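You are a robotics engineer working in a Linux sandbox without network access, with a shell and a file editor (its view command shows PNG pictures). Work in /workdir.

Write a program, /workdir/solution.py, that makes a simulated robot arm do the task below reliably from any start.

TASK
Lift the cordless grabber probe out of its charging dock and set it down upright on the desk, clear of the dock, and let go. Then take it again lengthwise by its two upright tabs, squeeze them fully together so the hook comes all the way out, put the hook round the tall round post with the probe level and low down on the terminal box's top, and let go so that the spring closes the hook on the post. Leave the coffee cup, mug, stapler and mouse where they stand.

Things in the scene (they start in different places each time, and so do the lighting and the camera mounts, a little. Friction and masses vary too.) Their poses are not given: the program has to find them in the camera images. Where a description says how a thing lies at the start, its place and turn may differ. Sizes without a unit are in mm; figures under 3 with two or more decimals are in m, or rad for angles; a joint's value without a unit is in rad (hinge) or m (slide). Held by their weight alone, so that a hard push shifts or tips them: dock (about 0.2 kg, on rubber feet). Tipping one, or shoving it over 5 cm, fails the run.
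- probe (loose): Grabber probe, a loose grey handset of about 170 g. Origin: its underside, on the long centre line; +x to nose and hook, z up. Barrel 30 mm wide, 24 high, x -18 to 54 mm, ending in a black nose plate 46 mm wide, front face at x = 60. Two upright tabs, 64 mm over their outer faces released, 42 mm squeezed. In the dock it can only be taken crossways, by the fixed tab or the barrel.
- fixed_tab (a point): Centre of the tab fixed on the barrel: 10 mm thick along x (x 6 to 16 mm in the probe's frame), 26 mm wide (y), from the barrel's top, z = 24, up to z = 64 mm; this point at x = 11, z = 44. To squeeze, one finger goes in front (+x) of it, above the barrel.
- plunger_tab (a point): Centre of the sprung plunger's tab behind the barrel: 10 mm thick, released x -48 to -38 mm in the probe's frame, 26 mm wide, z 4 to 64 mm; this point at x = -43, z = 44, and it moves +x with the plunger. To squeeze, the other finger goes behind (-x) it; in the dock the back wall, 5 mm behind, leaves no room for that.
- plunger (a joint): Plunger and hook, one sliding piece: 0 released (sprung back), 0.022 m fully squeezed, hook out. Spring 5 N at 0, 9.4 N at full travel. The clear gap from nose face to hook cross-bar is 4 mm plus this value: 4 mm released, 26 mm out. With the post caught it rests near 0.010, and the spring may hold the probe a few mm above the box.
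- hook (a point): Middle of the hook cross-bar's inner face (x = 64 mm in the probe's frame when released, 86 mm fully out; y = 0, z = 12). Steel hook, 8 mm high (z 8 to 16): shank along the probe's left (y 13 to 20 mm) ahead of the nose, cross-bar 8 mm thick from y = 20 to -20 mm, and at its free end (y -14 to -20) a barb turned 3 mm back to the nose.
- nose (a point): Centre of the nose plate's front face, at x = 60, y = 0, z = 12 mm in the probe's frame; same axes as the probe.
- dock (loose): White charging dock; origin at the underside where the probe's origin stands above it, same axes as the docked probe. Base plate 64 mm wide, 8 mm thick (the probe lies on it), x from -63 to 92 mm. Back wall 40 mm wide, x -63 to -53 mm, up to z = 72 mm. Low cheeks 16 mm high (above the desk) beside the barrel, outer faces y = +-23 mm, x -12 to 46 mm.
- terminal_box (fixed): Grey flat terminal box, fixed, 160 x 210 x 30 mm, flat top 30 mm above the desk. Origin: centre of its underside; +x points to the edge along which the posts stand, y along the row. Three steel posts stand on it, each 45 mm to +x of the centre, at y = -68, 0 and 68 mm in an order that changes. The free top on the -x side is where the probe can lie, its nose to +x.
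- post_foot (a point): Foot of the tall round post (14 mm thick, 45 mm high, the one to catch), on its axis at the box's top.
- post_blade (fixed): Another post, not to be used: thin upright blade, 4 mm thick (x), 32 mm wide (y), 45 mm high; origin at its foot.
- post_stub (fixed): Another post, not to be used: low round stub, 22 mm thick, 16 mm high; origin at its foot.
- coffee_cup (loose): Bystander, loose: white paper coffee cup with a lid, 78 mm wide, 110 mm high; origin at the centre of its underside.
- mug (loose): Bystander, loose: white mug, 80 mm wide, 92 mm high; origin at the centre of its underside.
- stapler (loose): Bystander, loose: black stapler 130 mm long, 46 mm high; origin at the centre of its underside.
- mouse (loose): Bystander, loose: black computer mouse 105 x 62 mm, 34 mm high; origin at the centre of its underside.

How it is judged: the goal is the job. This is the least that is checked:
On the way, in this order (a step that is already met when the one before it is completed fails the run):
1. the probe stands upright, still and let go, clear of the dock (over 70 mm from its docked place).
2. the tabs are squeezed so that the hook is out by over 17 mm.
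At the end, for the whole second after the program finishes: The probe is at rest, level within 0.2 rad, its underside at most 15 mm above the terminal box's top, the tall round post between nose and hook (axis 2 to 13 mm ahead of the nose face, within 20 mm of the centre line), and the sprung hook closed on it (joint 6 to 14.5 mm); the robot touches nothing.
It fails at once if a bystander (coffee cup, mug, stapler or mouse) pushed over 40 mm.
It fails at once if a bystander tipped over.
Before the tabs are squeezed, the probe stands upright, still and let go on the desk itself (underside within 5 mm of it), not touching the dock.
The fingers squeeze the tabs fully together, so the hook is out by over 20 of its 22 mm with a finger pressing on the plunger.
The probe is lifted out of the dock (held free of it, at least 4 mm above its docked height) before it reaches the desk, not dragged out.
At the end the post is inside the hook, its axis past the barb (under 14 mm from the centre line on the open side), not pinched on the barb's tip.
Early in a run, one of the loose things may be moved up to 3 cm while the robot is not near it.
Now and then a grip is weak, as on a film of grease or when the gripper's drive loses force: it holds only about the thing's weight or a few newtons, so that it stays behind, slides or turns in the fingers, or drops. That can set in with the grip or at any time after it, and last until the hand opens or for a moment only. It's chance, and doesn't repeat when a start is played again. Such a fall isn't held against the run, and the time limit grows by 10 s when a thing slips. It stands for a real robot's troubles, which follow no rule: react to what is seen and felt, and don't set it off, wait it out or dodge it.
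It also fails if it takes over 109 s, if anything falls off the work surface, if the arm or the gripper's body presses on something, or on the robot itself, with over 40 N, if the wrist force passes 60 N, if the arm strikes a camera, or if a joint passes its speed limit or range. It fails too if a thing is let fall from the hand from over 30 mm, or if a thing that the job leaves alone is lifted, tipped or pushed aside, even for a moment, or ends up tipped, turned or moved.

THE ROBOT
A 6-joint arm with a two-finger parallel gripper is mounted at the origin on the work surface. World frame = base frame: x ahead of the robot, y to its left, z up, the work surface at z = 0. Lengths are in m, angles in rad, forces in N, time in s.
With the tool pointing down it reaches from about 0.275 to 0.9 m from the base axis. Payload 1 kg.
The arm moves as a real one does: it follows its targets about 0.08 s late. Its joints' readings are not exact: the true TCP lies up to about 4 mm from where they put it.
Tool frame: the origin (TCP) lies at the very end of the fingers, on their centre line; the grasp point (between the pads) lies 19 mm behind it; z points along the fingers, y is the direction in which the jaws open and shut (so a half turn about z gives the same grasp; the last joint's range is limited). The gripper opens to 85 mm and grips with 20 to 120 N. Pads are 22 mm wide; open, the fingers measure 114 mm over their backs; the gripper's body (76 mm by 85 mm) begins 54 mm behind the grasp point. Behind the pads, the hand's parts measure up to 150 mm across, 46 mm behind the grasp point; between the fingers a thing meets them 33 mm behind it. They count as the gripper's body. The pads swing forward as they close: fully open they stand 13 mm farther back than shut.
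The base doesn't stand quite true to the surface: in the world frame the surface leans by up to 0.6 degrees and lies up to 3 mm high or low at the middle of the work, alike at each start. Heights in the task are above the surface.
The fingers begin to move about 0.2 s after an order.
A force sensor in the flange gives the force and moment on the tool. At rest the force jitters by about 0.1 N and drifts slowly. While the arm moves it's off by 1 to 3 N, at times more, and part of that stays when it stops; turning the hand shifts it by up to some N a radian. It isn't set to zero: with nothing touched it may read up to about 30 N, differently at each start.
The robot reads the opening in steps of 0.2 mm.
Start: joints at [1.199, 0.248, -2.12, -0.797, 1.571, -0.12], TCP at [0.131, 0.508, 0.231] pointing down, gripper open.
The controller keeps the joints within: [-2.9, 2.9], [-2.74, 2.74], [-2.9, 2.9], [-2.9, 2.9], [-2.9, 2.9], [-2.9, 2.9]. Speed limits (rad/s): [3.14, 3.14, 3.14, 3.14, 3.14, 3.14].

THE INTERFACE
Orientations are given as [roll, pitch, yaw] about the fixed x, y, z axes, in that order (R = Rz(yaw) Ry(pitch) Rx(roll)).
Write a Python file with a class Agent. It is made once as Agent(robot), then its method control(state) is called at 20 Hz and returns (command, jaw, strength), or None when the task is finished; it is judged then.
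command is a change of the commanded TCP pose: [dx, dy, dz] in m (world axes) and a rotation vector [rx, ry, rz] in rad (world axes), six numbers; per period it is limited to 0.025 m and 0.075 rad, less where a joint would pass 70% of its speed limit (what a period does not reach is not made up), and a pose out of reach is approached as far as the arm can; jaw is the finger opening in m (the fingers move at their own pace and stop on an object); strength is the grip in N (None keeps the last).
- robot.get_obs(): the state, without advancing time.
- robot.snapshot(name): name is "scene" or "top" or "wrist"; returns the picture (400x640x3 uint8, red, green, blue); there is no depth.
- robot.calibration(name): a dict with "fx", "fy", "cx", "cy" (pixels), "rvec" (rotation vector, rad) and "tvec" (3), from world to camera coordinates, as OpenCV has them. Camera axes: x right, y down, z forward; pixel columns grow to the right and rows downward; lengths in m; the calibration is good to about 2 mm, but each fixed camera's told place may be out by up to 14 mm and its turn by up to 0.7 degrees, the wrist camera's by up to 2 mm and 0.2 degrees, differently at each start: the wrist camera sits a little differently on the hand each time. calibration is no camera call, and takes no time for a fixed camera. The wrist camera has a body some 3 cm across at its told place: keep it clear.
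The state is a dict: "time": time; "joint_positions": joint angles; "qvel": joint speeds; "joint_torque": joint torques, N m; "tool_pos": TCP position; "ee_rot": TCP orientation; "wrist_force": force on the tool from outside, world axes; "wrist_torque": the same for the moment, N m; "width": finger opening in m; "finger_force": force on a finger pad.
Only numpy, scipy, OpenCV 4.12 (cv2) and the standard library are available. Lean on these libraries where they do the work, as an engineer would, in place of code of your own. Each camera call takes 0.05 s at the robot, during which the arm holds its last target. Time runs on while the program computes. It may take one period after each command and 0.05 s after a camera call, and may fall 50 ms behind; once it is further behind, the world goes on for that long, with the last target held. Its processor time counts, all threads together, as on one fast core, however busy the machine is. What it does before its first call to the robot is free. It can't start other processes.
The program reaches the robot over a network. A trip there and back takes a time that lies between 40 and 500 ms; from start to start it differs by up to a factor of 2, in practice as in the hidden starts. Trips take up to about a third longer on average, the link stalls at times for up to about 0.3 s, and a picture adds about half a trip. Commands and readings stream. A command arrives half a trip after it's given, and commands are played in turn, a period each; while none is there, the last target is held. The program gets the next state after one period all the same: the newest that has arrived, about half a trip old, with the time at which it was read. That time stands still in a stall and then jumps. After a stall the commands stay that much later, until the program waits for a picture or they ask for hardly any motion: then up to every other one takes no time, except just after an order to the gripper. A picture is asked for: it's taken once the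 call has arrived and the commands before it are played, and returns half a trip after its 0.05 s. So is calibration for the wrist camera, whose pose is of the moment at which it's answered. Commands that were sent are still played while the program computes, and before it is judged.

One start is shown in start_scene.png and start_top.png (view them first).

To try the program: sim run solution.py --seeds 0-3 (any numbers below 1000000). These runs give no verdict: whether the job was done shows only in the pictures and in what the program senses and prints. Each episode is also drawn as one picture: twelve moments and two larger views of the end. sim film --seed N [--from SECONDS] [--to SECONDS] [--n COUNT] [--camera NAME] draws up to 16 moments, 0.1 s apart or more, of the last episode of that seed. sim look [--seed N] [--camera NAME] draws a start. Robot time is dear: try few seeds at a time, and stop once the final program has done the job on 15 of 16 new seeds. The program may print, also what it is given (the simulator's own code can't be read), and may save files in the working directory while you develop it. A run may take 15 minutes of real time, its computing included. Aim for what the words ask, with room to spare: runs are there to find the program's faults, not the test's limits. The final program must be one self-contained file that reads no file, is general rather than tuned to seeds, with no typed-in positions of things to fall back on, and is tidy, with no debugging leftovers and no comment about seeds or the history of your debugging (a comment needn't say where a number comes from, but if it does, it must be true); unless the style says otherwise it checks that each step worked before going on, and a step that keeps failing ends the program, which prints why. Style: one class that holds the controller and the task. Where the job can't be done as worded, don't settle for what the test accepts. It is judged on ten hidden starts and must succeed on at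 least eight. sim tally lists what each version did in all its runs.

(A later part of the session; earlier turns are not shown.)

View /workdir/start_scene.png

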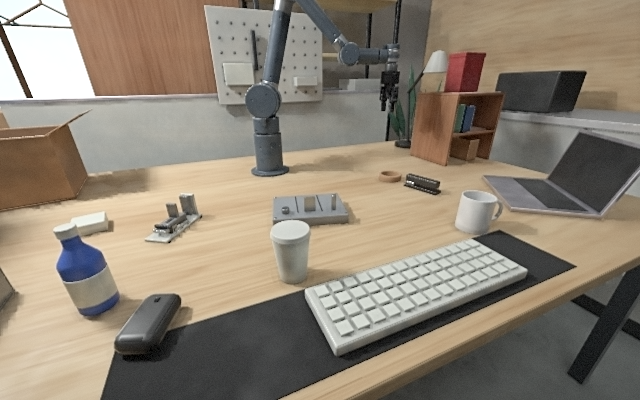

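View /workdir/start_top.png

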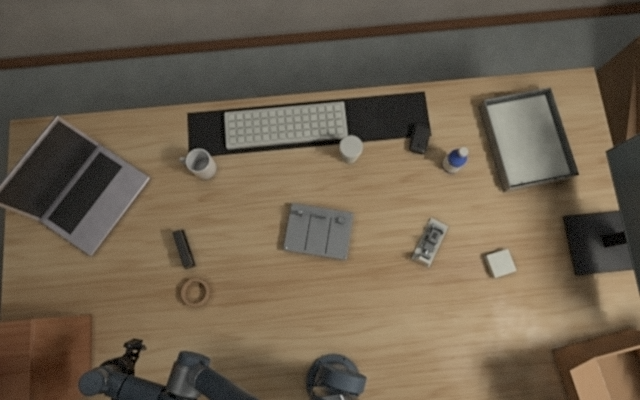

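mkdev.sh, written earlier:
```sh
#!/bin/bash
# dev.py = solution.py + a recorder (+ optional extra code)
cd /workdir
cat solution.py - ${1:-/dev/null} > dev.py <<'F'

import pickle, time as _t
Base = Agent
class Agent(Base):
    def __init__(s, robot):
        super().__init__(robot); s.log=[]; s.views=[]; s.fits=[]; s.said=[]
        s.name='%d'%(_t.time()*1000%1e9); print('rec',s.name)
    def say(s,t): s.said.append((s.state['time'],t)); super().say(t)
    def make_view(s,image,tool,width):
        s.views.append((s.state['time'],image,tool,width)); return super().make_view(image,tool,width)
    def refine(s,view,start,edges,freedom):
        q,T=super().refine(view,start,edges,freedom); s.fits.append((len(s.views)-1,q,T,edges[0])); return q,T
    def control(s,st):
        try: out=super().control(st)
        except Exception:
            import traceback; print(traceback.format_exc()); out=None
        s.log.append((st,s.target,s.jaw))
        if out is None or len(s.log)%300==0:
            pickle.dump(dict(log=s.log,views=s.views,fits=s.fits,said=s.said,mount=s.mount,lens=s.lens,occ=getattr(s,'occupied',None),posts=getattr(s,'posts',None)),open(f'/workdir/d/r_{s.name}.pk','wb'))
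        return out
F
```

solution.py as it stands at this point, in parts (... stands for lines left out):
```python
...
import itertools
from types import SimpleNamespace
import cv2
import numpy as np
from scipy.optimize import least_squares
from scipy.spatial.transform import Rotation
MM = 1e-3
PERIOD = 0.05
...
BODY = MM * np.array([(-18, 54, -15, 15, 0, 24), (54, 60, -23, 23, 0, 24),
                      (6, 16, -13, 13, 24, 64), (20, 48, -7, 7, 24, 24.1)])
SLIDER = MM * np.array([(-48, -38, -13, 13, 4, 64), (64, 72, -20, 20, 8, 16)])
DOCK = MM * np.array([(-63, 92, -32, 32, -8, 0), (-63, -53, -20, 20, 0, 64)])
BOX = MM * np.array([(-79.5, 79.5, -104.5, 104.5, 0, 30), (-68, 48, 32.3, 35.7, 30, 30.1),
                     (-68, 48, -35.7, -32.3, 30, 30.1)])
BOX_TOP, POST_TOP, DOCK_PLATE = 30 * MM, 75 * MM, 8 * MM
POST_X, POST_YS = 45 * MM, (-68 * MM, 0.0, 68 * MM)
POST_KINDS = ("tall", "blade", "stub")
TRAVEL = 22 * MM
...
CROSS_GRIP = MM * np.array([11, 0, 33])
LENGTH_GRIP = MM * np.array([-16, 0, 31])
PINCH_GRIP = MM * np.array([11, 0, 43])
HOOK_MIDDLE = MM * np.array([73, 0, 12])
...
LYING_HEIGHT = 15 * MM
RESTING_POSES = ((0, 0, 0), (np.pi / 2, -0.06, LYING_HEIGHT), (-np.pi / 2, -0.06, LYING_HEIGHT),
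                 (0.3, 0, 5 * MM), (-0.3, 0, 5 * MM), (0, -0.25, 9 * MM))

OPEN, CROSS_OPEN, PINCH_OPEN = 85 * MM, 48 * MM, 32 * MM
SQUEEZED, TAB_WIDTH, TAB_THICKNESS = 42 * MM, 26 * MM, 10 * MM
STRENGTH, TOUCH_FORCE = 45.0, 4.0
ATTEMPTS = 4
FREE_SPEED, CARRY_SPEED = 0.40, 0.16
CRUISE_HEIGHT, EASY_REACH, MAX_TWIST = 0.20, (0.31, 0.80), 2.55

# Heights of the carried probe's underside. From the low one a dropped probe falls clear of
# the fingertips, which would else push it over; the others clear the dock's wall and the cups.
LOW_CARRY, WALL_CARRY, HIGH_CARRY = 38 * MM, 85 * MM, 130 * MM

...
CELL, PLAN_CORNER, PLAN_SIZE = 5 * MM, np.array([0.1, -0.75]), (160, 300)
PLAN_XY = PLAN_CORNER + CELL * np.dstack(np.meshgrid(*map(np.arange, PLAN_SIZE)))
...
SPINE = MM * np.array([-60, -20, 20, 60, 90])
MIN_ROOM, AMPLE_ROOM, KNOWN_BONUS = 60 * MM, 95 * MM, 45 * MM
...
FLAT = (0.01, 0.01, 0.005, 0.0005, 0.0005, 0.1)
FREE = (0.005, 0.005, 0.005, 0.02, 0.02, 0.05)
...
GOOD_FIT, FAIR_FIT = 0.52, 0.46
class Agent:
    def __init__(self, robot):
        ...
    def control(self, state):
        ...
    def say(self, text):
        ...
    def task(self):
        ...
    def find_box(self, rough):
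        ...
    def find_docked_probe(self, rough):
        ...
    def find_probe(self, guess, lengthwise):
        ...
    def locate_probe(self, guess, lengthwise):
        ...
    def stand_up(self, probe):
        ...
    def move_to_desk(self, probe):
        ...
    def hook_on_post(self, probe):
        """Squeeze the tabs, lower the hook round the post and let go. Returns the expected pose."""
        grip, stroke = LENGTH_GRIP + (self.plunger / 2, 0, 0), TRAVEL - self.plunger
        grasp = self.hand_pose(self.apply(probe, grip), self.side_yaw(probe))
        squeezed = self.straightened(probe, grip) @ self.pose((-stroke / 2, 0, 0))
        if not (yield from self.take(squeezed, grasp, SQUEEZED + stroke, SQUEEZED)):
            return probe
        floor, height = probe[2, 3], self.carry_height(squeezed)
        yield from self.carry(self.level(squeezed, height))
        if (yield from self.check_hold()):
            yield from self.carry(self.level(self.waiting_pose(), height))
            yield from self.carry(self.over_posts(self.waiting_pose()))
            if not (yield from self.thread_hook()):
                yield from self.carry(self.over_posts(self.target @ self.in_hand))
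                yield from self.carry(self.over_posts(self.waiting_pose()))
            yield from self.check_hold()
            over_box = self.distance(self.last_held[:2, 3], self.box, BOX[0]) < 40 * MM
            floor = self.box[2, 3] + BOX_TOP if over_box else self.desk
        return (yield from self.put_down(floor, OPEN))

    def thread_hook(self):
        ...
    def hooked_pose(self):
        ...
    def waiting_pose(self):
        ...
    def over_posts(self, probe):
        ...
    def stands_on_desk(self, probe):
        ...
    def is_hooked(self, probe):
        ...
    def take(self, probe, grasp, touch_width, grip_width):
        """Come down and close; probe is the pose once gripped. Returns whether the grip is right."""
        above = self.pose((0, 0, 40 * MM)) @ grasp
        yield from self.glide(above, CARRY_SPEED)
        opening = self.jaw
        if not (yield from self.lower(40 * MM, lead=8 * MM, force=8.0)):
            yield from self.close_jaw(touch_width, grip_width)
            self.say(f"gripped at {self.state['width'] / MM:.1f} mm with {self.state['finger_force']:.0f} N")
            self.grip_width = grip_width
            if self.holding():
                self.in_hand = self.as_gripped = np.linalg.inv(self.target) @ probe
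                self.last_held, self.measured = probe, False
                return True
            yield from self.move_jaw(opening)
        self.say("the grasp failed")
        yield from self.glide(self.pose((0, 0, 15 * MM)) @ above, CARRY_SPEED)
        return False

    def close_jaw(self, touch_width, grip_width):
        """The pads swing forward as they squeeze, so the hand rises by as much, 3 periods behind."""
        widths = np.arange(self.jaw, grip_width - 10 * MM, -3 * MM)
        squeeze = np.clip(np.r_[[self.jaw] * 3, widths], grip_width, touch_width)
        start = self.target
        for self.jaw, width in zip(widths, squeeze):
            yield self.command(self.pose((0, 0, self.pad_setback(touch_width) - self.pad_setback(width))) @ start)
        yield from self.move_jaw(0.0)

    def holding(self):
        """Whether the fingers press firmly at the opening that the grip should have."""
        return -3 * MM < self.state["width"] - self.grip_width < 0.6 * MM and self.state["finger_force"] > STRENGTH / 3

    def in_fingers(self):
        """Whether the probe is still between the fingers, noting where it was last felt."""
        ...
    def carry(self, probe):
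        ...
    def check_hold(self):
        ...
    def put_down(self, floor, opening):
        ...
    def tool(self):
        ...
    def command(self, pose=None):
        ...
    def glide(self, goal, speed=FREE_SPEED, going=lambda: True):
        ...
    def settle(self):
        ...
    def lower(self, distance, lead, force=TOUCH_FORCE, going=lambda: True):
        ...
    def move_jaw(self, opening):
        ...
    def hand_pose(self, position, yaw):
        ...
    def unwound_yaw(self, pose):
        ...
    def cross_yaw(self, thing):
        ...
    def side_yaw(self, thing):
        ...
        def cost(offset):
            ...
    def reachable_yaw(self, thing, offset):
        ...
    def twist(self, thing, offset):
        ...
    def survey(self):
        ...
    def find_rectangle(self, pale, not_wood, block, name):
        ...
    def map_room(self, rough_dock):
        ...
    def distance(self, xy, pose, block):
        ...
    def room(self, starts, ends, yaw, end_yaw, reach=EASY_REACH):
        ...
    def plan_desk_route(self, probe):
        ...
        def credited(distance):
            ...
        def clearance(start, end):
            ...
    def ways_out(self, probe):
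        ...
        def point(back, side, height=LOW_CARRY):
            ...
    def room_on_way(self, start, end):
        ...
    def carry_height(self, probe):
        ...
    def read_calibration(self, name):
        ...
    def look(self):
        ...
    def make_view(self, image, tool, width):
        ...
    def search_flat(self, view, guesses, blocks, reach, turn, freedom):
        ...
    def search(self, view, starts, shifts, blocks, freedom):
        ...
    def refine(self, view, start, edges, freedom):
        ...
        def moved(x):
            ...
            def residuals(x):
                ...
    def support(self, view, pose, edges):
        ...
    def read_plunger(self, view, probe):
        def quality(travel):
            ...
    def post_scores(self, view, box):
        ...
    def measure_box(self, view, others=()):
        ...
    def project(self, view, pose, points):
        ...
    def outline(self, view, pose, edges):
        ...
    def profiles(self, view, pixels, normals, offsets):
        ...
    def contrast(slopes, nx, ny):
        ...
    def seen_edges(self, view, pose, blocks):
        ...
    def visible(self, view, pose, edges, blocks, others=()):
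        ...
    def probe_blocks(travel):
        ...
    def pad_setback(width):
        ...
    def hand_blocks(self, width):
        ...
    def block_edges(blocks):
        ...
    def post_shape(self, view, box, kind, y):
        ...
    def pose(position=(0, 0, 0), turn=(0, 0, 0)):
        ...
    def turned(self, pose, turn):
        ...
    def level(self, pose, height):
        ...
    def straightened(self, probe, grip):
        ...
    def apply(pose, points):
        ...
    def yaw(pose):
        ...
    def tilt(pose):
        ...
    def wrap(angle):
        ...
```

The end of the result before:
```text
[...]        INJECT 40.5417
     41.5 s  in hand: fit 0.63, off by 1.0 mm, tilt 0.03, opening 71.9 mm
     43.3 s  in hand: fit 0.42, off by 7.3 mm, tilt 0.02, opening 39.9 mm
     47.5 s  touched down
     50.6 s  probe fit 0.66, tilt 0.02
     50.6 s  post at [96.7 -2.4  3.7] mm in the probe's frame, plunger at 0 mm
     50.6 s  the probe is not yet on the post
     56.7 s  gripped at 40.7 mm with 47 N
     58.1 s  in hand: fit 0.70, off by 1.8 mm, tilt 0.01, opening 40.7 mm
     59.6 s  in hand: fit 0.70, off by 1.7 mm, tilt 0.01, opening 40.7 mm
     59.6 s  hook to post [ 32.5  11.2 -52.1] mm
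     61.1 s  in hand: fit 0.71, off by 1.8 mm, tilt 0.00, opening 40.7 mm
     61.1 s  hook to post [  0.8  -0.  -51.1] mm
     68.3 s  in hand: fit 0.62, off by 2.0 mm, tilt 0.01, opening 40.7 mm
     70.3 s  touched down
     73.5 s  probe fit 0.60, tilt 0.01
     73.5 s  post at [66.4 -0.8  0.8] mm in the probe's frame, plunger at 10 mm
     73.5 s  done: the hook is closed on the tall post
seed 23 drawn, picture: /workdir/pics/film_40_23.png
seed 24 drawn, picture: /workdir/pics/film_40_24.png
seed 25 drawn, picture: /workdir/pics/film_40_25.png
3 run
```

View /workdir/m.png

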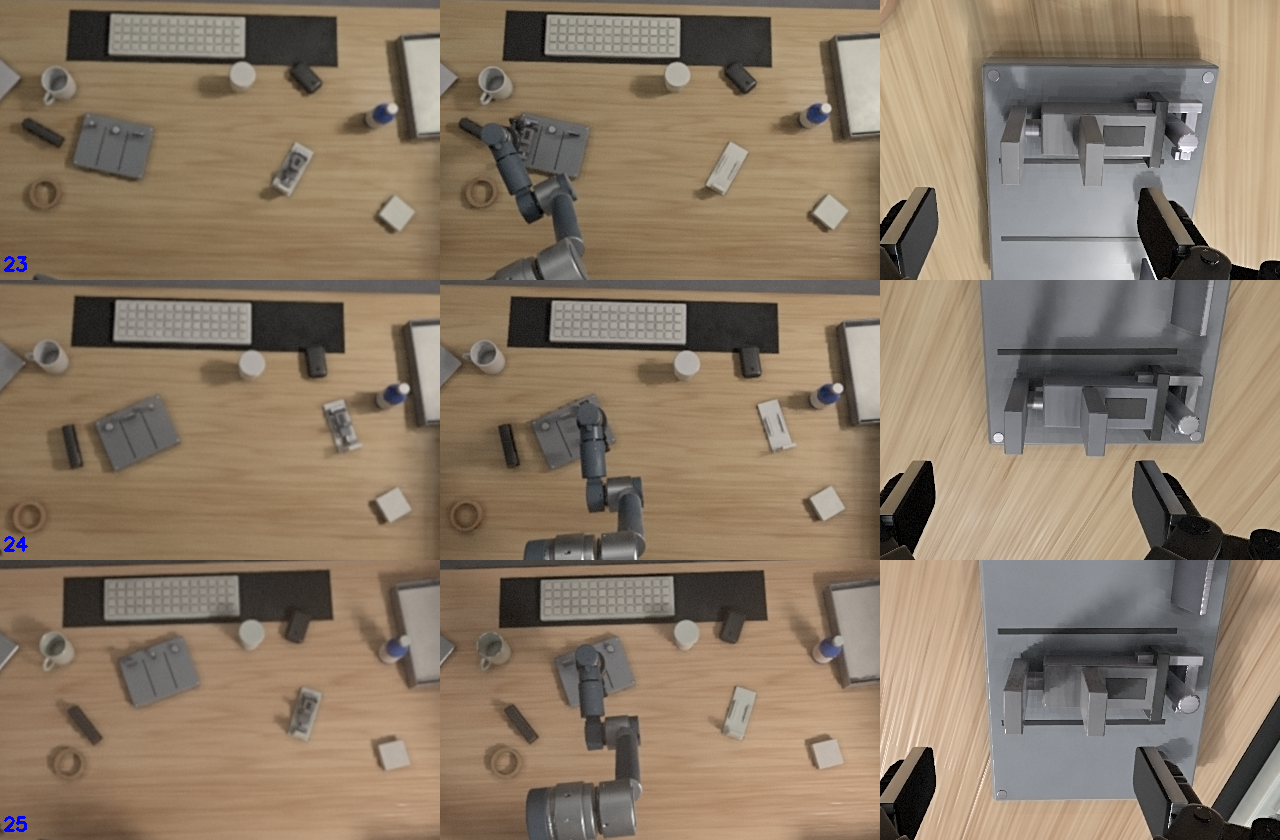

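```bash
cd /workdir; python3 - <<'E'
s=open('solution.py').read()
def rep(a,b):
    global s
    assert s.count(a)==1,(a,s.count(a))
    s=s.replace(a,b)
a=s.index("    def close_jaw"); b=s.index("    def holding")
s=s[:a]+'''    def close_jaw(self, touch_width, grip_width, forward):
        """Close gradually. While the fingers squeeze, the hand rises as much as the pads swing forward,
        and draws back so that the hook stays where it is instead of running into something."""
        widths = np.arange(self.jaw, grip_width - 10 * MM, -3 * MM)
        squeeze = np.clip(np.r_[[self.jaw] * JAW_LAG, widths], grip_width, touch_width)
        start = self.target
        for self.jaw, width in zip(widths, squeeze):
            rise = self.pad_setback(touch_width) - self.pad_setback(width)
            yield self.command(self.pose((0, 0, rise) - forward * (touch_width - width) / 2) @ start)
        yield from self.move_jaw(0.0)

'''+s[b:]
rep("self.close_jaw(touch_width, grip_width)","self.close_jaw(touch_width, grip_width, probe[:3, 0])")
rep("self.pose((-stroke / 2, 0, 0))","self.pose((-stroke, 0, 0))")
rep("ATTEMPTS = 4\n","JAW_LAG = 2  # periods by which the fingers answer later than the arm\nATTEMPTS = 4\n")
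open('solution.py','w').write(s)
E
echo "[[(42,1,12,10)]]" > faults.txt; rm -rf lock; mkdir lock; ./mkdev.sh inj.py; sim run dev.py --seeds 24 > o2.txt; grep -v -E "box fit|dock fit" o2.txt;  awk 'length>120' solution.py; python3 -m pyflakes solution.py; sed -n '/-- motion/,$p' solution.py
```

```text
seed 24: ran (46.28 s, 4.05 s of it while the program computed)
  peaks (forces smoothed over 0.04 s; joint_speed as a share of its limit): {'wrist_N': 15.63, 'joint_speed': 0.44}
  printed:
    rec 21714607170
    FAULTS [(42, 1, 12, 10)]
      8.8 s  probe fit 0.72, tilt 0.01
      8.8 s  the best low route has 83 mm of room
     14.4 s  gripped at 25.2 mm with 45 N
     15.6 s  in hand: fit 0.72, off by 3.3 mm, tilt 0.02, opening 25.2 mm
     20.8 s  in hand: fit 0.76, off by 3.6 mm, tilt 0.05, opening 25.2 mm
     24.8 s  touched down
     29.1 s  probe fit 0.69, tilt 0.02
     29.1 s  the probe stands on the desk
     34.9 s  gripped at 40.7 mm with 46 N
     36.5 s  in hand: fit 0.73, off by 2.6 mm, tilt 0.01, opening 40.5 mm
       INJECT 37.3
     38.6 s  in hand: fit 0.31, off by 21.7 mm, tilt 0.07, opening 46.5 mm
     39.6 s  the probe has dropped
     41.2 s  probe fit 0.23, tilt 0.01
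     42.6 s  probe fit 0.36, tilt 1.64
     42.6 s  giving up: lost sight of the probe
seed 24 drawn, picture: /workdir/pics/film_41_24.png
1 run
    # ---------------------------------------------------------------- motion

    def tool(self):
        return self.pose(self.state["tool_pos"], Rotation.from_euler("xyz", self.state["ee_rot"]).as_rotvec())

    def command(self, pose=None):
        """One period's command, which takes the target to the pose."""
        if pose is None:
            return np.zeros(6), self.jaw, STRENGTH
        turn = Rotation.from_matrix(pose[:3, :3] @ self.target[:3, :3].T).as_rotvec()
        shift = pose[:3, 3] - self.target[:3, 3]
        self.target = pose
        return np.r_[shift, turn], self.jaw, STRENGTH

    def glide(self, goal, speed=FREE_SPEED, going=lambda: True):
        """Move in a straight line, turning the way that keeps the last joint in range."""
        start = self.target
        shift = goal[:3, 3] - start[:3, 3]
        spin = self.unwound_yaw(goal) - self.unwound_yaw(start)
        spun = self.pose(turn=(0, 0, spin)) @ start
        lean = Rotation.from_matrix(spun[:3, :3].T @ goal[:3, :3]).as_rotvec()
        angle = np.hypot(spin, 1.5 * np.linalg.norm(lean))
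        duration = 1.5 * max(np.linalg.norm(shift) / speed, angle / min(1.2, 6 * speed), 0.2)
        for t in np.linspace(0, 1, int(duration / PERIOD) + 2)[1:]:
            if not going():
                return
            s = t * t * (3 - 2 * t)
            pose = self.pose(turn=(0, 0, s * spin)) @ start @ self.pose(turn=s * lean)
            pose[:3, 3] = start[:3, 3] + s * shift
            yield self.command(pose)

    def settle(self):
        """Wait until the readings, which come late, show the arm at its target."""
        for _ in range(30):
            near = np.linalg.norm(self.state["tool_pos"] - self.target[:3, 3]) < 2.5 * MM
            if near and np.abs(self.state["qvel"]).max() < 0.03:
                return
            yield self.command()

    def lower(self, distance, lead, force=TOUCH_FORCE, going=lambda: True):
        """Go down until something pushes back, and return whether it did.

        The target never runs more than lead below the last reported height, which bounds
        the push however late the readings are.
        """
        yield from self.settle()
        rest = self.state["wrist_force"][2]
        end = self.target[2, 3] - distance
        waited = 0
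        while waited < 30 and going():
            z = self.state["tool_pos"][2]
            if self.state["wrist_force"][2] - rest > force:
                yield self.command(self.pose((0, 0, np.clip(z - self.target[2, 3], 0, lead))) @ self.target)
                return True
            if z < end + 1.2 * MM:
                break
            step = np.clip(self.target[2, 3] - max(end, z - lead), 0, lead / 7)
            waited = 0 if step > 0.02 * MM else waited + 1
            yield self.command(self.pose((0, 0, -step)) @ self.target)
        return False

    def move_jaw(self, opening):
        """Order an opening and wait until the fingers are there or stand pressing on something."""
        self.jaw = opening
        last, since = self.state["width"], self.state["time"]
        for _ in range(60):
            yield self.command()
            width, now = self.state["width"], self.state["time"]
            if abs(width - last) > 0.3 * MM:
                last, since = width, now
            pressing = opening < width and self.state["finger_force"] > 1 and now - since > 0.25
            if pressing or abs(width - opening) < 1.5 * MM:
                return

    def hand_pose(self, position, yaw):
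        return self.pose(position, (0, 0, yaw)) @ self.pose(turn=(np.pi, 0, 0))

    def unwound_yaw(self, pose):
        """The yaw counted from the arm's bearing, as the last joint sees it, plus that bearing."""
        bearing = np.arctan2(pose[1, 3], pose[0, 3])
        return bearing + self.wrap(self.yaw(pose) - bearing)

    def cross_yaw(self, thing):
        """Hand yaw with the jaws across the thing, the camera ahead if the last joint allows."""
        return self.reachable_yaw(thing, 0)

    def side_yaw(self, thing):
        """Hand yaw with the jaws along the thing. The camera goes on a side that the last joint allows
        both here and at the post: the side it is on already, or else the left."""
        def cost(offset):
            twist = max(self.twist(pose, offset) for pose in (thing, self.waiting_pose()))
            half_turn = abs(self.wrap(self.yaw(thing) + offset - self.yaw(self.target))) > 2.2
            return max(twist, MAX_TWIST), half_turn
        return self.yaw(thing) + min((np.pi / 2, -np.pi / 2), key=cost)

    def reachable_yaw(self, thing, offset):
        return self.yaw(thing) + offset + (0 if self.twist(thing, offset) < MAX_TWIST else np.pi)

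    def twist(self, thing, offset):
        """About how far the last joint is turned with the hand at this yaw to the thing."""
        return abs(self.wrap(self.yaw(thing) + offset - np.arctan2(thing[1, 3], thing[0, 3])))

    # ---------------------------------------------------------------- the desk from above

    def survey(self):
        """Find the box and the dock roughly, and map what else stands on the desk."""
        image = self.robot.snapshot("top")
        lens, camera = self.read_calibration("top")
        cells = np.array([(CELL, 0, PLAN_CORNER[0]), (0, CELL, PLAN_CORNER[1]), (0, 0, 25 * MM), (0, 0, 1)])
        plan = cv2.warpPerspective(image, lens @ np.linalg.inv(camera)[:3] @ cells, PLAN_SIZE,
                                   flags=cv2.INTER_LINEAR | cv2.WARP_INVERSE_MAP,
                                   borderMode=cv2.BORDER_REPLICATE).astype(np.float32)
        warmth = (plan[..., 0] - plan[..., 2]) / (plan[..., 0] + plan[..., 2] + 10)
        coolness = np.median(warmth) - warmth
        not_wood = np.clip((coolness - 0.03) / 0.05, 0, 1)
        grey = plan.mean(2)
        light = grey / (cv2.medianBlur(np.uint8(grey), 51) + np.float32(1))
        pale = not_wood * np.clip((grey / np.median(grey) - 0.4) / 0.1, 0, 1)

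        # Glare can tint black things like wood, but never as warm as a shadow on it. Things that
        # are wood-coloured show only by their shading, which near other things is a shadow.
        things = cv2.medianBlur(np.uint8((not_wood > 0.6) | ((light < 0.65) & (coolness > 0.01))), 3)
        things = cv2.morphologyEx(things, cv2.MORPH_OPEN, np.ones((3, 3), np.uint8))
        shading = np.abs(light - cv2.GaussianBlur(light, (0, 0), 2)) > 0.08
        apart = CELL * cv2.distanceTransform(1 - things, cv2.DIST_L2, 5) > 70 * MM
        self.occupied = things | cv2.medianBlur(np.uint8(shading & apart), 3)

        box = self.find_rectangle(pale, not_wood, BOX[0], "terminal box")
        off_box = self.distance(PLAN_XY, box, BOX[0]) > 10 * MM
        return box, self.find_rectangle(pale * off_box, not_wood, DOCK[0], "dock")

    def find_rectangle(self, pale, not_wood, block, name):
        """The pose of a pale rectangle with wood all round it, up to a half turn."""
        half = (block[1:4:2] - block[0:4:2]) / 2
        n = int(np.hypot(*half) / CELL) + 5
        u, v = CELL * np.mgrid[-n:n + 1, -n:n + 1][::-1]
        found = []
        for yaw in np.radians(np.arange(-90, 90, 5)):
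            c, s = np.cos(yaw), np.sin(yaw)
            outside = np.maximum(abs(c * u + s * v) - half[0], abs(c * v - s * u) - half[1])
            inner, ring = np.float32(outside < 0), np.float32((outside > 4 * MM) & (outside < 18 * MM))
            match = cv2.filter2D(pale, -1, inner / inner.sum()) - cv2.filter2D(not_wood, -1, ring / ring.sum())
            _, score, _, cell = cv2.minMaxLoc(match)
            found.append((score, cell, yaw))
        score, cell, yaw = max(found)
        if score < 0.5:
            raise RuntimeError(f"the top camera does not show the {name}")
        return self.pose((*(PLAN_CORNER + CELL * np.array(cell)), 0), (0, 0, yaw))

    def map_room(self, rough_dock):
        """Distance from each cell to the nearest thing other than the dock and the box."""
        middle = self.pose((-DOCK[0, :2].mean(), 0, 0))
        known = np.minimum(self.distance(PLAN_XY, rough_dock @ middle, DOCK[0]),
                           self.distance(PLAN_XY + self.map_error, self.box, BOX[0])) < 25 * MM
        self.room_map = CELL * cv2.distanceTransform((1 - self.occupied) | known, cv2.DIST_L2, 5)

    def distance(self, xy, pose, block):
        """Distance in the plane from points to a block's outline."""
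        local = (xy - pose[:2, 3]) @ pose[:2, :2]
        return np.linalg.norm(np.maximum(0, np.maximum(block[0:4:2] - local, local - block[1:4:2])), axis=-1)

    def room(self, starts, ends, yaw, end_yaw, reach=EASY_REACH):
        """Least distances from the probe's centre line to mapped things, the dock and the box,
        on straight moves from starts to ends. Moves that leave the given reach get none."""
        t = np.linspace(0, 1, 20)[:, None, None]
        origins = starts * (1 - t) + ends * t
        yaws = yaw + t * self.wrap(end_yaw - yaw)
        xy = origins + SPINE[:, None, None, None] * np.concatenate([np.cos(yaws), np.sin(yaws)], -1)
        cell = np.clip(np.round((xy - self.map_error - PLAN_CORNER) / CELL).astype(int), 0, np.array(PLAN_SIZE) - 1)
        radius = np.linalg.norm(origins, axis=-1)
        things = self.room_map[cell[..., 1], cell[..., 0]] * ((radius > reach[0]) & (radius < reach[1]))
        return [d.min((0, 1)) for d in (things, self.distance(xy, self.dock, DOCK[0]),
                                        self.distance(xy, self.box, BOX[0]))]

    def plan_desk_route(self, probe):
        """Waypoints from above the probe to above a free place from which the box is easily reached."""
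        def credited(distance):
            return np.where(distance > 32 * MM, distance + KNOWN_BONUS, distance)

        def clearance(start, end):
            things, dock, box = self.room(start, end, yaw, yaw)
            return np.minimum.reduce([things, credited(dock), credited(box)]).clip(max=AMPLE_ROOM)

        yaw, goal = self.yaw(probe), self.waiting_pose()
        spots = np.array(list(itertools.product(np.arange(0.34, 0.72, 0.025), np.arange(-0.6, 0.6, 0.025))))
        things, dock, box = self.room(spots, spots, yaw, yaw)
        at_spot = np.minimum.reduce([things - 20 * MM, dock, credited(box)]).clip(max=AMPLE_ROOM)
        spots, at_spot = spots[at_spot > MIN_ROOM], at_spot[at_spot > MIN_ROOM]
        if not len(spots):
            raise RuntimeError("there is no free place on the desk")
        things, dock, _ = self.room(spots, goal[:2, 3], yaw, self.yaw(goal))
        onward = np.minimum(things, credited(dock)).clip(max=AMPLE_ROOM)
        merit = at_spot + onward - 0.1 * np.linalg.norm(spots - goal[:2, 3], axis=1)

        options = []
        for way in self.ways_out(probe):
            first, last = (np.array(point[:2]) for point in (way[:2][-1], way[-1]))
            leaving = self.room_on_way(self.pose((*first, 0), (0, 0, yaw)), probe)
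            clear = np.minimum(clearance(first, last), clearance(last, spots)).clip(max=leaving)
            length = np.linalg.norm(np.diff(way, axis=0), axis=1).sum() + np.linalg.norm(spots - last, axis=1)
            score = merit + 2 * clear - 0.06 * length - (way[0][2] - LOW_CARRY) / 2
            k = score.argmax()
            options.append((score[k], clear[k], way + [(*spots[k], LOW_CARRY)]))
        _, clear, route = max(options, key=lambda o: o[0])
        self.say(f"the best low route has {clear / MM:.0f} mm of room")
        if clear < MIN_ROOM:
            spot = spots[merit.argmax()]
            route = [(*probe[:2, 3], HIGH_CARRY), (*spot, HIGH_CARRY), (*spot, LOW_CARRY)]
        return [self.pose((x, y, self.desk + height), (0, 0, yaw)) for x, y, height in route]

    def ways_out(self, probe):
        """Ways to get clear of the dock, as lists of (x, y, height) that start above the probe:
        sideways past the back wall and then perhaps backwards, or backwards over the wall."""
        x, y, _ = self.apply(np.linalg.inv(self.dock), probe[:3, 3])

        def point(back, side, height=LOW_CARRY):
            return (*self.apply(self.dock, np.array([x - back, side, 0]))[:2], height)

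        if self.room(probe[:2, 3], probe[:2, 3], self.yaw(probe), self.yaw(probe))[1][0] > 35 * MM:
            return [[point(0, y)]]
        sides = (70 * MM, -70 * MM) if abs(y) < 10 * MM else (np.sign(y) * 70 * MM,)
        ways = [[point(0, y)] + [point(b, side) for b in sorted({0, back})] for side in sides for back in (0, 0.1, 0.2)]
        return ways + [[point(-4 * MM, y, WALL_CARRY), point(0.2, y, WALL_CARRY), point(0.2, y)]]

    def room_on_way(self, start, end):
        """Room to mapped things on a move, not counting those that are no nearer than at its end."""
        on_way, at_end = (self.room(pose[:2, 3], end[:2, 3], self.yaw(pose), self.yaw(end), (0, np.inf))[0][0]
                          for pose in (start, end))
        return on_way if on_way < at_end - CELL else max(on_way, AMPLE_ROOM)

    def carry_height(self, probe):
        """Height for the way to the box: just over the posts, or over the cups if a thing is in the way."""
        goal = self.waiting_pose()
        free = self.room_on_way(probe, goal) > MIN_ROOM + 15 * MM
        return self.over_posts(goal)[2, 3] if free else self.desk + HIGH_CARRY

    # ---------------------------------------------------------------- wrist camera

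    def read_calibration(self, name):
        c = self.robot.calibration(name)
        lens = np.array([(c["fx"], 0, c["cx"]), (0, c["fy"], c["cy"]), (0, 0, 1)])
        return lens, np.linalg.inv(self.pose(c["tvec"], c["rvec"]))

    def look(self):
        """Take a wrist picture at rest. The first also tells where the camera and the target are."""
        for _ in range(6):
            yield self.command()
        image = self.robot.snapshot("wrist")
        if self.mount is None:
            self.lens, camera = self.read_calibration("wrist")
        self.state = self.robot.get_obs()
        if self.mount is None:
            self.target = self.tool()
            self.mount = np.linalg.inv(self.target) @ camera
        self.view = self.make_view(image, self.tool(), self.state["width"])
        return self.view

    def make_view(self, image, tool, width):
        """A picture as the slopes (d/du, d/dv) of its log brightness and of its red to blue ratio."""
        rgb = cv2.GaussianBlur(image.astype(np.float32), (0, 0), 0.7) + 12
        channels = np.dstack([np.log(rgb.mean(2)), 2 * np.log(rgb[..., 0] / rgb[..., 2])])
        slopes = np.dstack([cv2.Sobel(channels, -1, dx, 1 - dx, scale=1 / 8) for dx in (1, 0)])
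        return SimpleNamespace(slopes=slopes, tool=tool, camera=tool @ self.mount,
                               hand=self.hand_blocks(width), edge_maps=None)

    def search_flat(self, view, guesses, blocks, reach, turn, freedom):
        """Slide and turn each guess in the horizontal plane. Returns the best quality and pose."""
        steps = np.arange(-reach, reach + MM, 2 * MM)
        shifts = np.array([(x, y, 0) for x in steps for y in steps])
        starts = [self.turned(guess, (0, 0, angle)) for guess in guesses
                  for angle in np.linspace(-turn, turn, 2 * round(turn / 0.05) + 1)]
        return self.search(view, starts, shifts, blocks, freedom)

    def search(self, view, starts, shifts, blocks, freedom):
        """Try every start at every shift (world axes), then refine the best few."""
        if view.edge_maps is None:
            angles = np.arange(8, dtype=np.float32) * np.pi / 8
            contrasts = (self.contrast(view.slopes, np.cos(a), np.sin(a)) for a in angles)
            view.edge_maps = np.array([cv2.GaussianBlur(c / (c + 0.05), (0, 0), 1.5) for c in contrasts])
        _, rows, columns = view.edge_maps.shape
        projection = self.lens @ np.linalg.inv(view.camera)[:3]
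        moves = np.float32(shifts @ projection[:, :3].T)
        found = []
        for start in starts:
            points, tangents = self.seen_edges(view, start, blocks)
            every = len(points) // 100 + 1
            edges = points[::every], tangents[::every]
            _, normals = self.outline(view, start, edges)
            bins = np.round(np.arctan2(normals[:, 1], normals[:, 0]) / np.pi * 8).astype(int) % 8
            p = np.float32(self.apply(projection @ start, edges[0]))
            u, v, w = (p[:, k] + moves[:, k, None] for k in range(3))
            row, column = np.clip(v / w + 0.5, 0, rows - 1), np.clip(u / w + 0.5, 0, columns - 1)
            scores = view.edge_maps[bins, row.astype(int), column.astype(int)].sum(1) / max(len(p), 30)
            found.append((scores.max(), self.pose(shifts[scores.argmax()]) @ start))
        best = sorted(found, key=lambda f: -f[0])[:3 + len(starts) // 30]
        return max((self.refine(view, T, self.seen_edges(view, T, blocks), freedom) for _, T in best),
                   key=lambda f: f[0])

    def refine(self, view, start, edges, freedom):
        """Pull the model's edges onto the nearest picture edges. Returns quality and pose."""
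        if len(edges[0]) < 8:
            return 0.0, start

        def moved(x):
            return start @ self.pose(*np.reshape(x * freedom, (2, 3)))

        x = np.zeros(6)
        for window in (4, 3, 2, 1.5):
            pixels, normals = self.outline(view, moved(x), edges)
            offsets = np.arange(-window - 1, window + 1.1, 0.25)
            c = self.profiles(view, pixels, normals, offsets)
            peaks = (c[:, 1:-1] > c[:, :-2]) & (c[:, 1:-1] >= c[:, 2:])
            merit = peaks * (c / (c + 0.05) * np.exp(-0.5 * (offsets / window) ** 2))[:, 1:-1]
            matches = pixels + offsets[1:-1][merit.argmax(1), None] * normals
            weights = merit.max(1)

            def residuals(x):
                misses = ((self.project(view, moved(x), edges[0]) - matches) * normals).sum(1)
                return np.r_[weights * misses, x]

            x = least_squares(residuals, x, loss="soft_l1", f_scale=0.4, max_nfev=6).x
        return self.support(view, moved(x), edges), moved(x)

    def support(self, view, pose, edges):
        """From 0 to 1, how well the picture shows the model's edges."""
        if len(edges[0]) < 8:
            return 0.0
        c = self.profiles(view, *self.outline(view, pose, edges), np.array([-0.7, 0, 0.7])).max(1)
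        return float(np.mean(c / (c + 0.03)))

    def read_plunger(self, view, probe):
        def quality(travel):
            slider = self.block_edges(self.probe_blocks(travel)[len(BODY):])
            return self.support(view, probe, self.visible(view, probe, slider, self.probe_blocks(travel)))
        return max(np.arange(0, TRAVEL, MM), key=quality)

    def post_scores(self, view, box):
        """How well each kind of post (rows) fits each of the three places (columns)."""
        nudges = [box @ self.pose((x * MM, y * MM, 0)) for x in (-1.5, 0, 1.5) for y in (-1.5, 0, 1.5)]
        scores = np.zeros((3, 3))
        for (i, kind), (j, y) in itertools.product(enumerate(POST_KINDS), enumerate(POST_YS)):
            edges = self.visible(view, box, *self.post_shape(view, box, kind, y))
            scores[i, j] = max(self.support(view, nudged, edges) for nudged in nudges)
        return scores

    def measure_box(self, view, others=()):
        """Update the box's pose from a picture, using its posts as well as its outline."""
        _, box = self.search_flat(view, [self.box], BOX, 10 * MM, 0.0, FLAT)
        shapes = [(self.block_edges(BOX), BOX)] + [self.post_shape(view, box, *post) for post in self.posts.items()]
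        edges = [np.vstack([shape[0][k] for shape in shapes]) for k in (0, 1)]
        blocks = np.vstack([shape[1] for shape in shapes])
        quality, box = self.refine(view, box, self.visible(view, box, edges, blocks, others), FLAT)
        if quality > GOOD_FIT:
            self.box = box

    def project(self, view, pose, points):
        p = self.apply(np.linalg.inv(view.camera) @ pose, points) @ self.lens.T
        return p[:, :2] / p[:, 2:]

    def outline(self, view, pose, edges):
        """Pixels of the edge points, and the edges' unit normals in the picture."""
        points, tangents = edges
        pixels = self.project(view, pose, points)
        along = self.project(view, pose, points + 0.1 * MM * tangents) - pixels
        return pixels, along[:, ::-1] * (1, -1) / (np.linalg.norm(along, axis=1, keepdims=True) + 1e-12)

    def profiles(self, view, pixels, normals, offsets):
        at = np.float32(pixels[:, None] + offsets[:, None] * normals[:, None])
        return self.contrast(cv2.remap(view.slopes, at, None, cv2.INTER_LINEAR), normals[:, :1], normals[:, 1:])

    @staticmethod
    def contrast(slopes, nx, ny):
        """By how much the picture changes more across a line with this normal than along it."""
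        du, dv = slopes[..., :2], slopes[..., 2:]
        across, along = (np.hypot(du[..., 0] * a + dv[..., 0] * b, du[..., 1] * a + dv[..., 1] * b)
                         for a, b in ((nx, ny), (ny, -nx)))
        return np.maximum(across - along, 0)

    def seen_edges(self, view, pose, blocks):
        return self.visible(view, pose, self.block_edges(blocks), blocks)

    def visible(self, view, pose, edges, blocks, others=()):
        """The edge points in the picture and not hidden by the shape itself, the hand or others."""
        points, tangents = edges
        pixels = self.project(view, pose, points)
        keep = ((pixels > 4) & (pixels < np.array(view.slopes.shape[1::-1]) - 5)).all(1)
        for frame, solids in [(pose, blocks), (view.tool, view.hand), *others]:
            inverse = np.linalg.inv(frame)
            p = self.apply(inverse @ pose, points[keep])[:, None]
            rays = self.apply(inverse, view.camera[:3, 3]) - p + 1e-12
            solids = solids[solids[:, 5] - solids[:, 4] > MM]
            a, b = (solids[:, 0::2] + 0.1 * MM - p) / rays, (solids[:, 1::2] - 0.1 * MM - p) / rays
            enter, leave = np.minimum(a, b).max(2), np.maximum(a, b).min(2)
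            keep[keep] = ~((enter < leave) & (leave > 0)).any(1)
        return points[keep], tangents[keep]

    # ---------------------------------------------------------------- shapes and geometry

    @staticmethod
    def probe_blocks(travel):
        return np.vstack([BODY, SLIDER + (travel, travel, 0, 0, 0, 0)])

    @staticmethod
    def pad_setback(width):
        """How far the pads stand behind their place when shut."""
        return 13 * MM * (width / OPEN) ** 2

    def hand_blocks(self, width):
        """Blocks in the tool frame that cover what the wrist camera sees of the gripper."""
        w, back = width / 2 / MM, self.pad_setback(width) / MM
        finger = [(-13, 13, w - 1.5, w + 13, -50 - back, 3 - back),
                  (-20, 20, w - 5, w + 20, -110, -38 - back),
                  (-15, 15, w, w + 45, -110, -45 - back)]
        mirrored = [(x0, x1, -y1, -y0, z0, z1) for x0, x1, y0, y1, z0, z1 in finger]
        return MM * np.array(finger + mirrored + [(-38, 38, -45, 45, -130, -96)])

    @staticmethod
    def block_edges(blocks):
        """Points along the blocks' edges, and the edges' directions."""
        points, tangents = [], []
        for low, high in zip(blocks[:, 0::2], blocks[:, 1::2]):
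            marking = high[2] - low[2] < MM
            for axis in range(2 if marking else 3):
                length = high[axis] - low[axis]
                n = int(np.clip(length / (2.5 * MM), 2, 30))
                b, c = (k for k in range(3) if k != axis)
                for u, v in itertools.product((low[b], high[b]), (high[c],) if marking else (low[c], high[c])):
                    p = np.empty((n, 3))
                    p[:, axis], p[:, b], p[:, c] = low[axis] + (np.arange(n) + 0.5) / n * length, u, v
                    points.append(p)
                    tangents.append(np.tile(np.eye(3)[axis], (n, 1)))
        return np.vstack(points), np.vstack(tangents)

    def post_shape(self, view, box, kind, y):
        """Edges of a post in the box's frame, and a block that stands for it in hiding things."""
        if kind == "blade":
            block = np.array([(POST_X - 2 * MM, POST_X + 2 * MM, y - 16 * MM, y + 16 * MM, BOX_TOP, POST_TOP)])
            return self.block_edges(block), block
        radius, top = (7 * MM, POST_TOP) if kind == "tall" else (11 * MM, BOX_TOP + 16 * MM)
        axis, up = np.array([POST_X, y, 0]), np.array([0, 0, 1])
        angles = np.linspace(0, 2 * np.pi, 32, endpoint=False)
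        ring = np.c_[np.cos(angles), np.sin(angles), np.zeros_like(angles)]
        flank = np.cross(self.apply(np.linalg.inv(box), view.camera[:3, 3]) - axis, up)
        flank *= radius / np.linalg.norm(flank)
        heights = np.arange(BOX_TOP + 2 * MM, top, 4 * MM)[:, None] * up
        points = axis + np.vstack([radius * ring + top * up, heights + flank, heights - flank])
        tangents = np.vstack([np.cross(up, ring), np.tile(up, (2 * len(heights), 1))])
        r = 0.7 * radius
        return (points, tangents), np.array([(POST_X - r, POST_X + r, y - r, y + r, BOX_TOP, top)])

    @staticmethod
    def pose(position=(0, 0, 0), turn=(0, 0, 0)):
        pose = np.eye(4)
        pose[:3, :3] = cv2.Rodrigues(np.array(turn, float))[0]
        pose[:3, 3] = position
        return pose

    def turned(self, pose, turn):
        """The pose turned where it stands by a rotation vector in world axes."""
        return self.pose(pose[:3, 3], turn) @ self.pose(-pose[:3, 3]) @ pose

    def level(self, pose, height):
        return self.pose((*pose[:2, 3], height), (0, 0, self.yaw(pose)))

    def straightened(self, probe, grip):
        """The probe as the closing pads leave it: level, with the grip point where it was."""
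        return self.pose(self.apply(probe, grip), (0, 0, self.yaw(probe))) @ self.pose(-grip)

    @staticmethod
    def apply(pose, points):
        return points @ pose[:3, :3].T + pose[:3, 3]

    @staticmethod
    def yaw(pose):
        return np.arctan2(pose[1, 0], pose[0, 0])

    @staticmethod
    def tilt(pose):
        return np.arccos(np.clip(pose[2, 2], -1, 1))

    @staticmethod
    def wrap(angle):
        return (angle + np.pi) % (2 * np.pi) - np.pi
```

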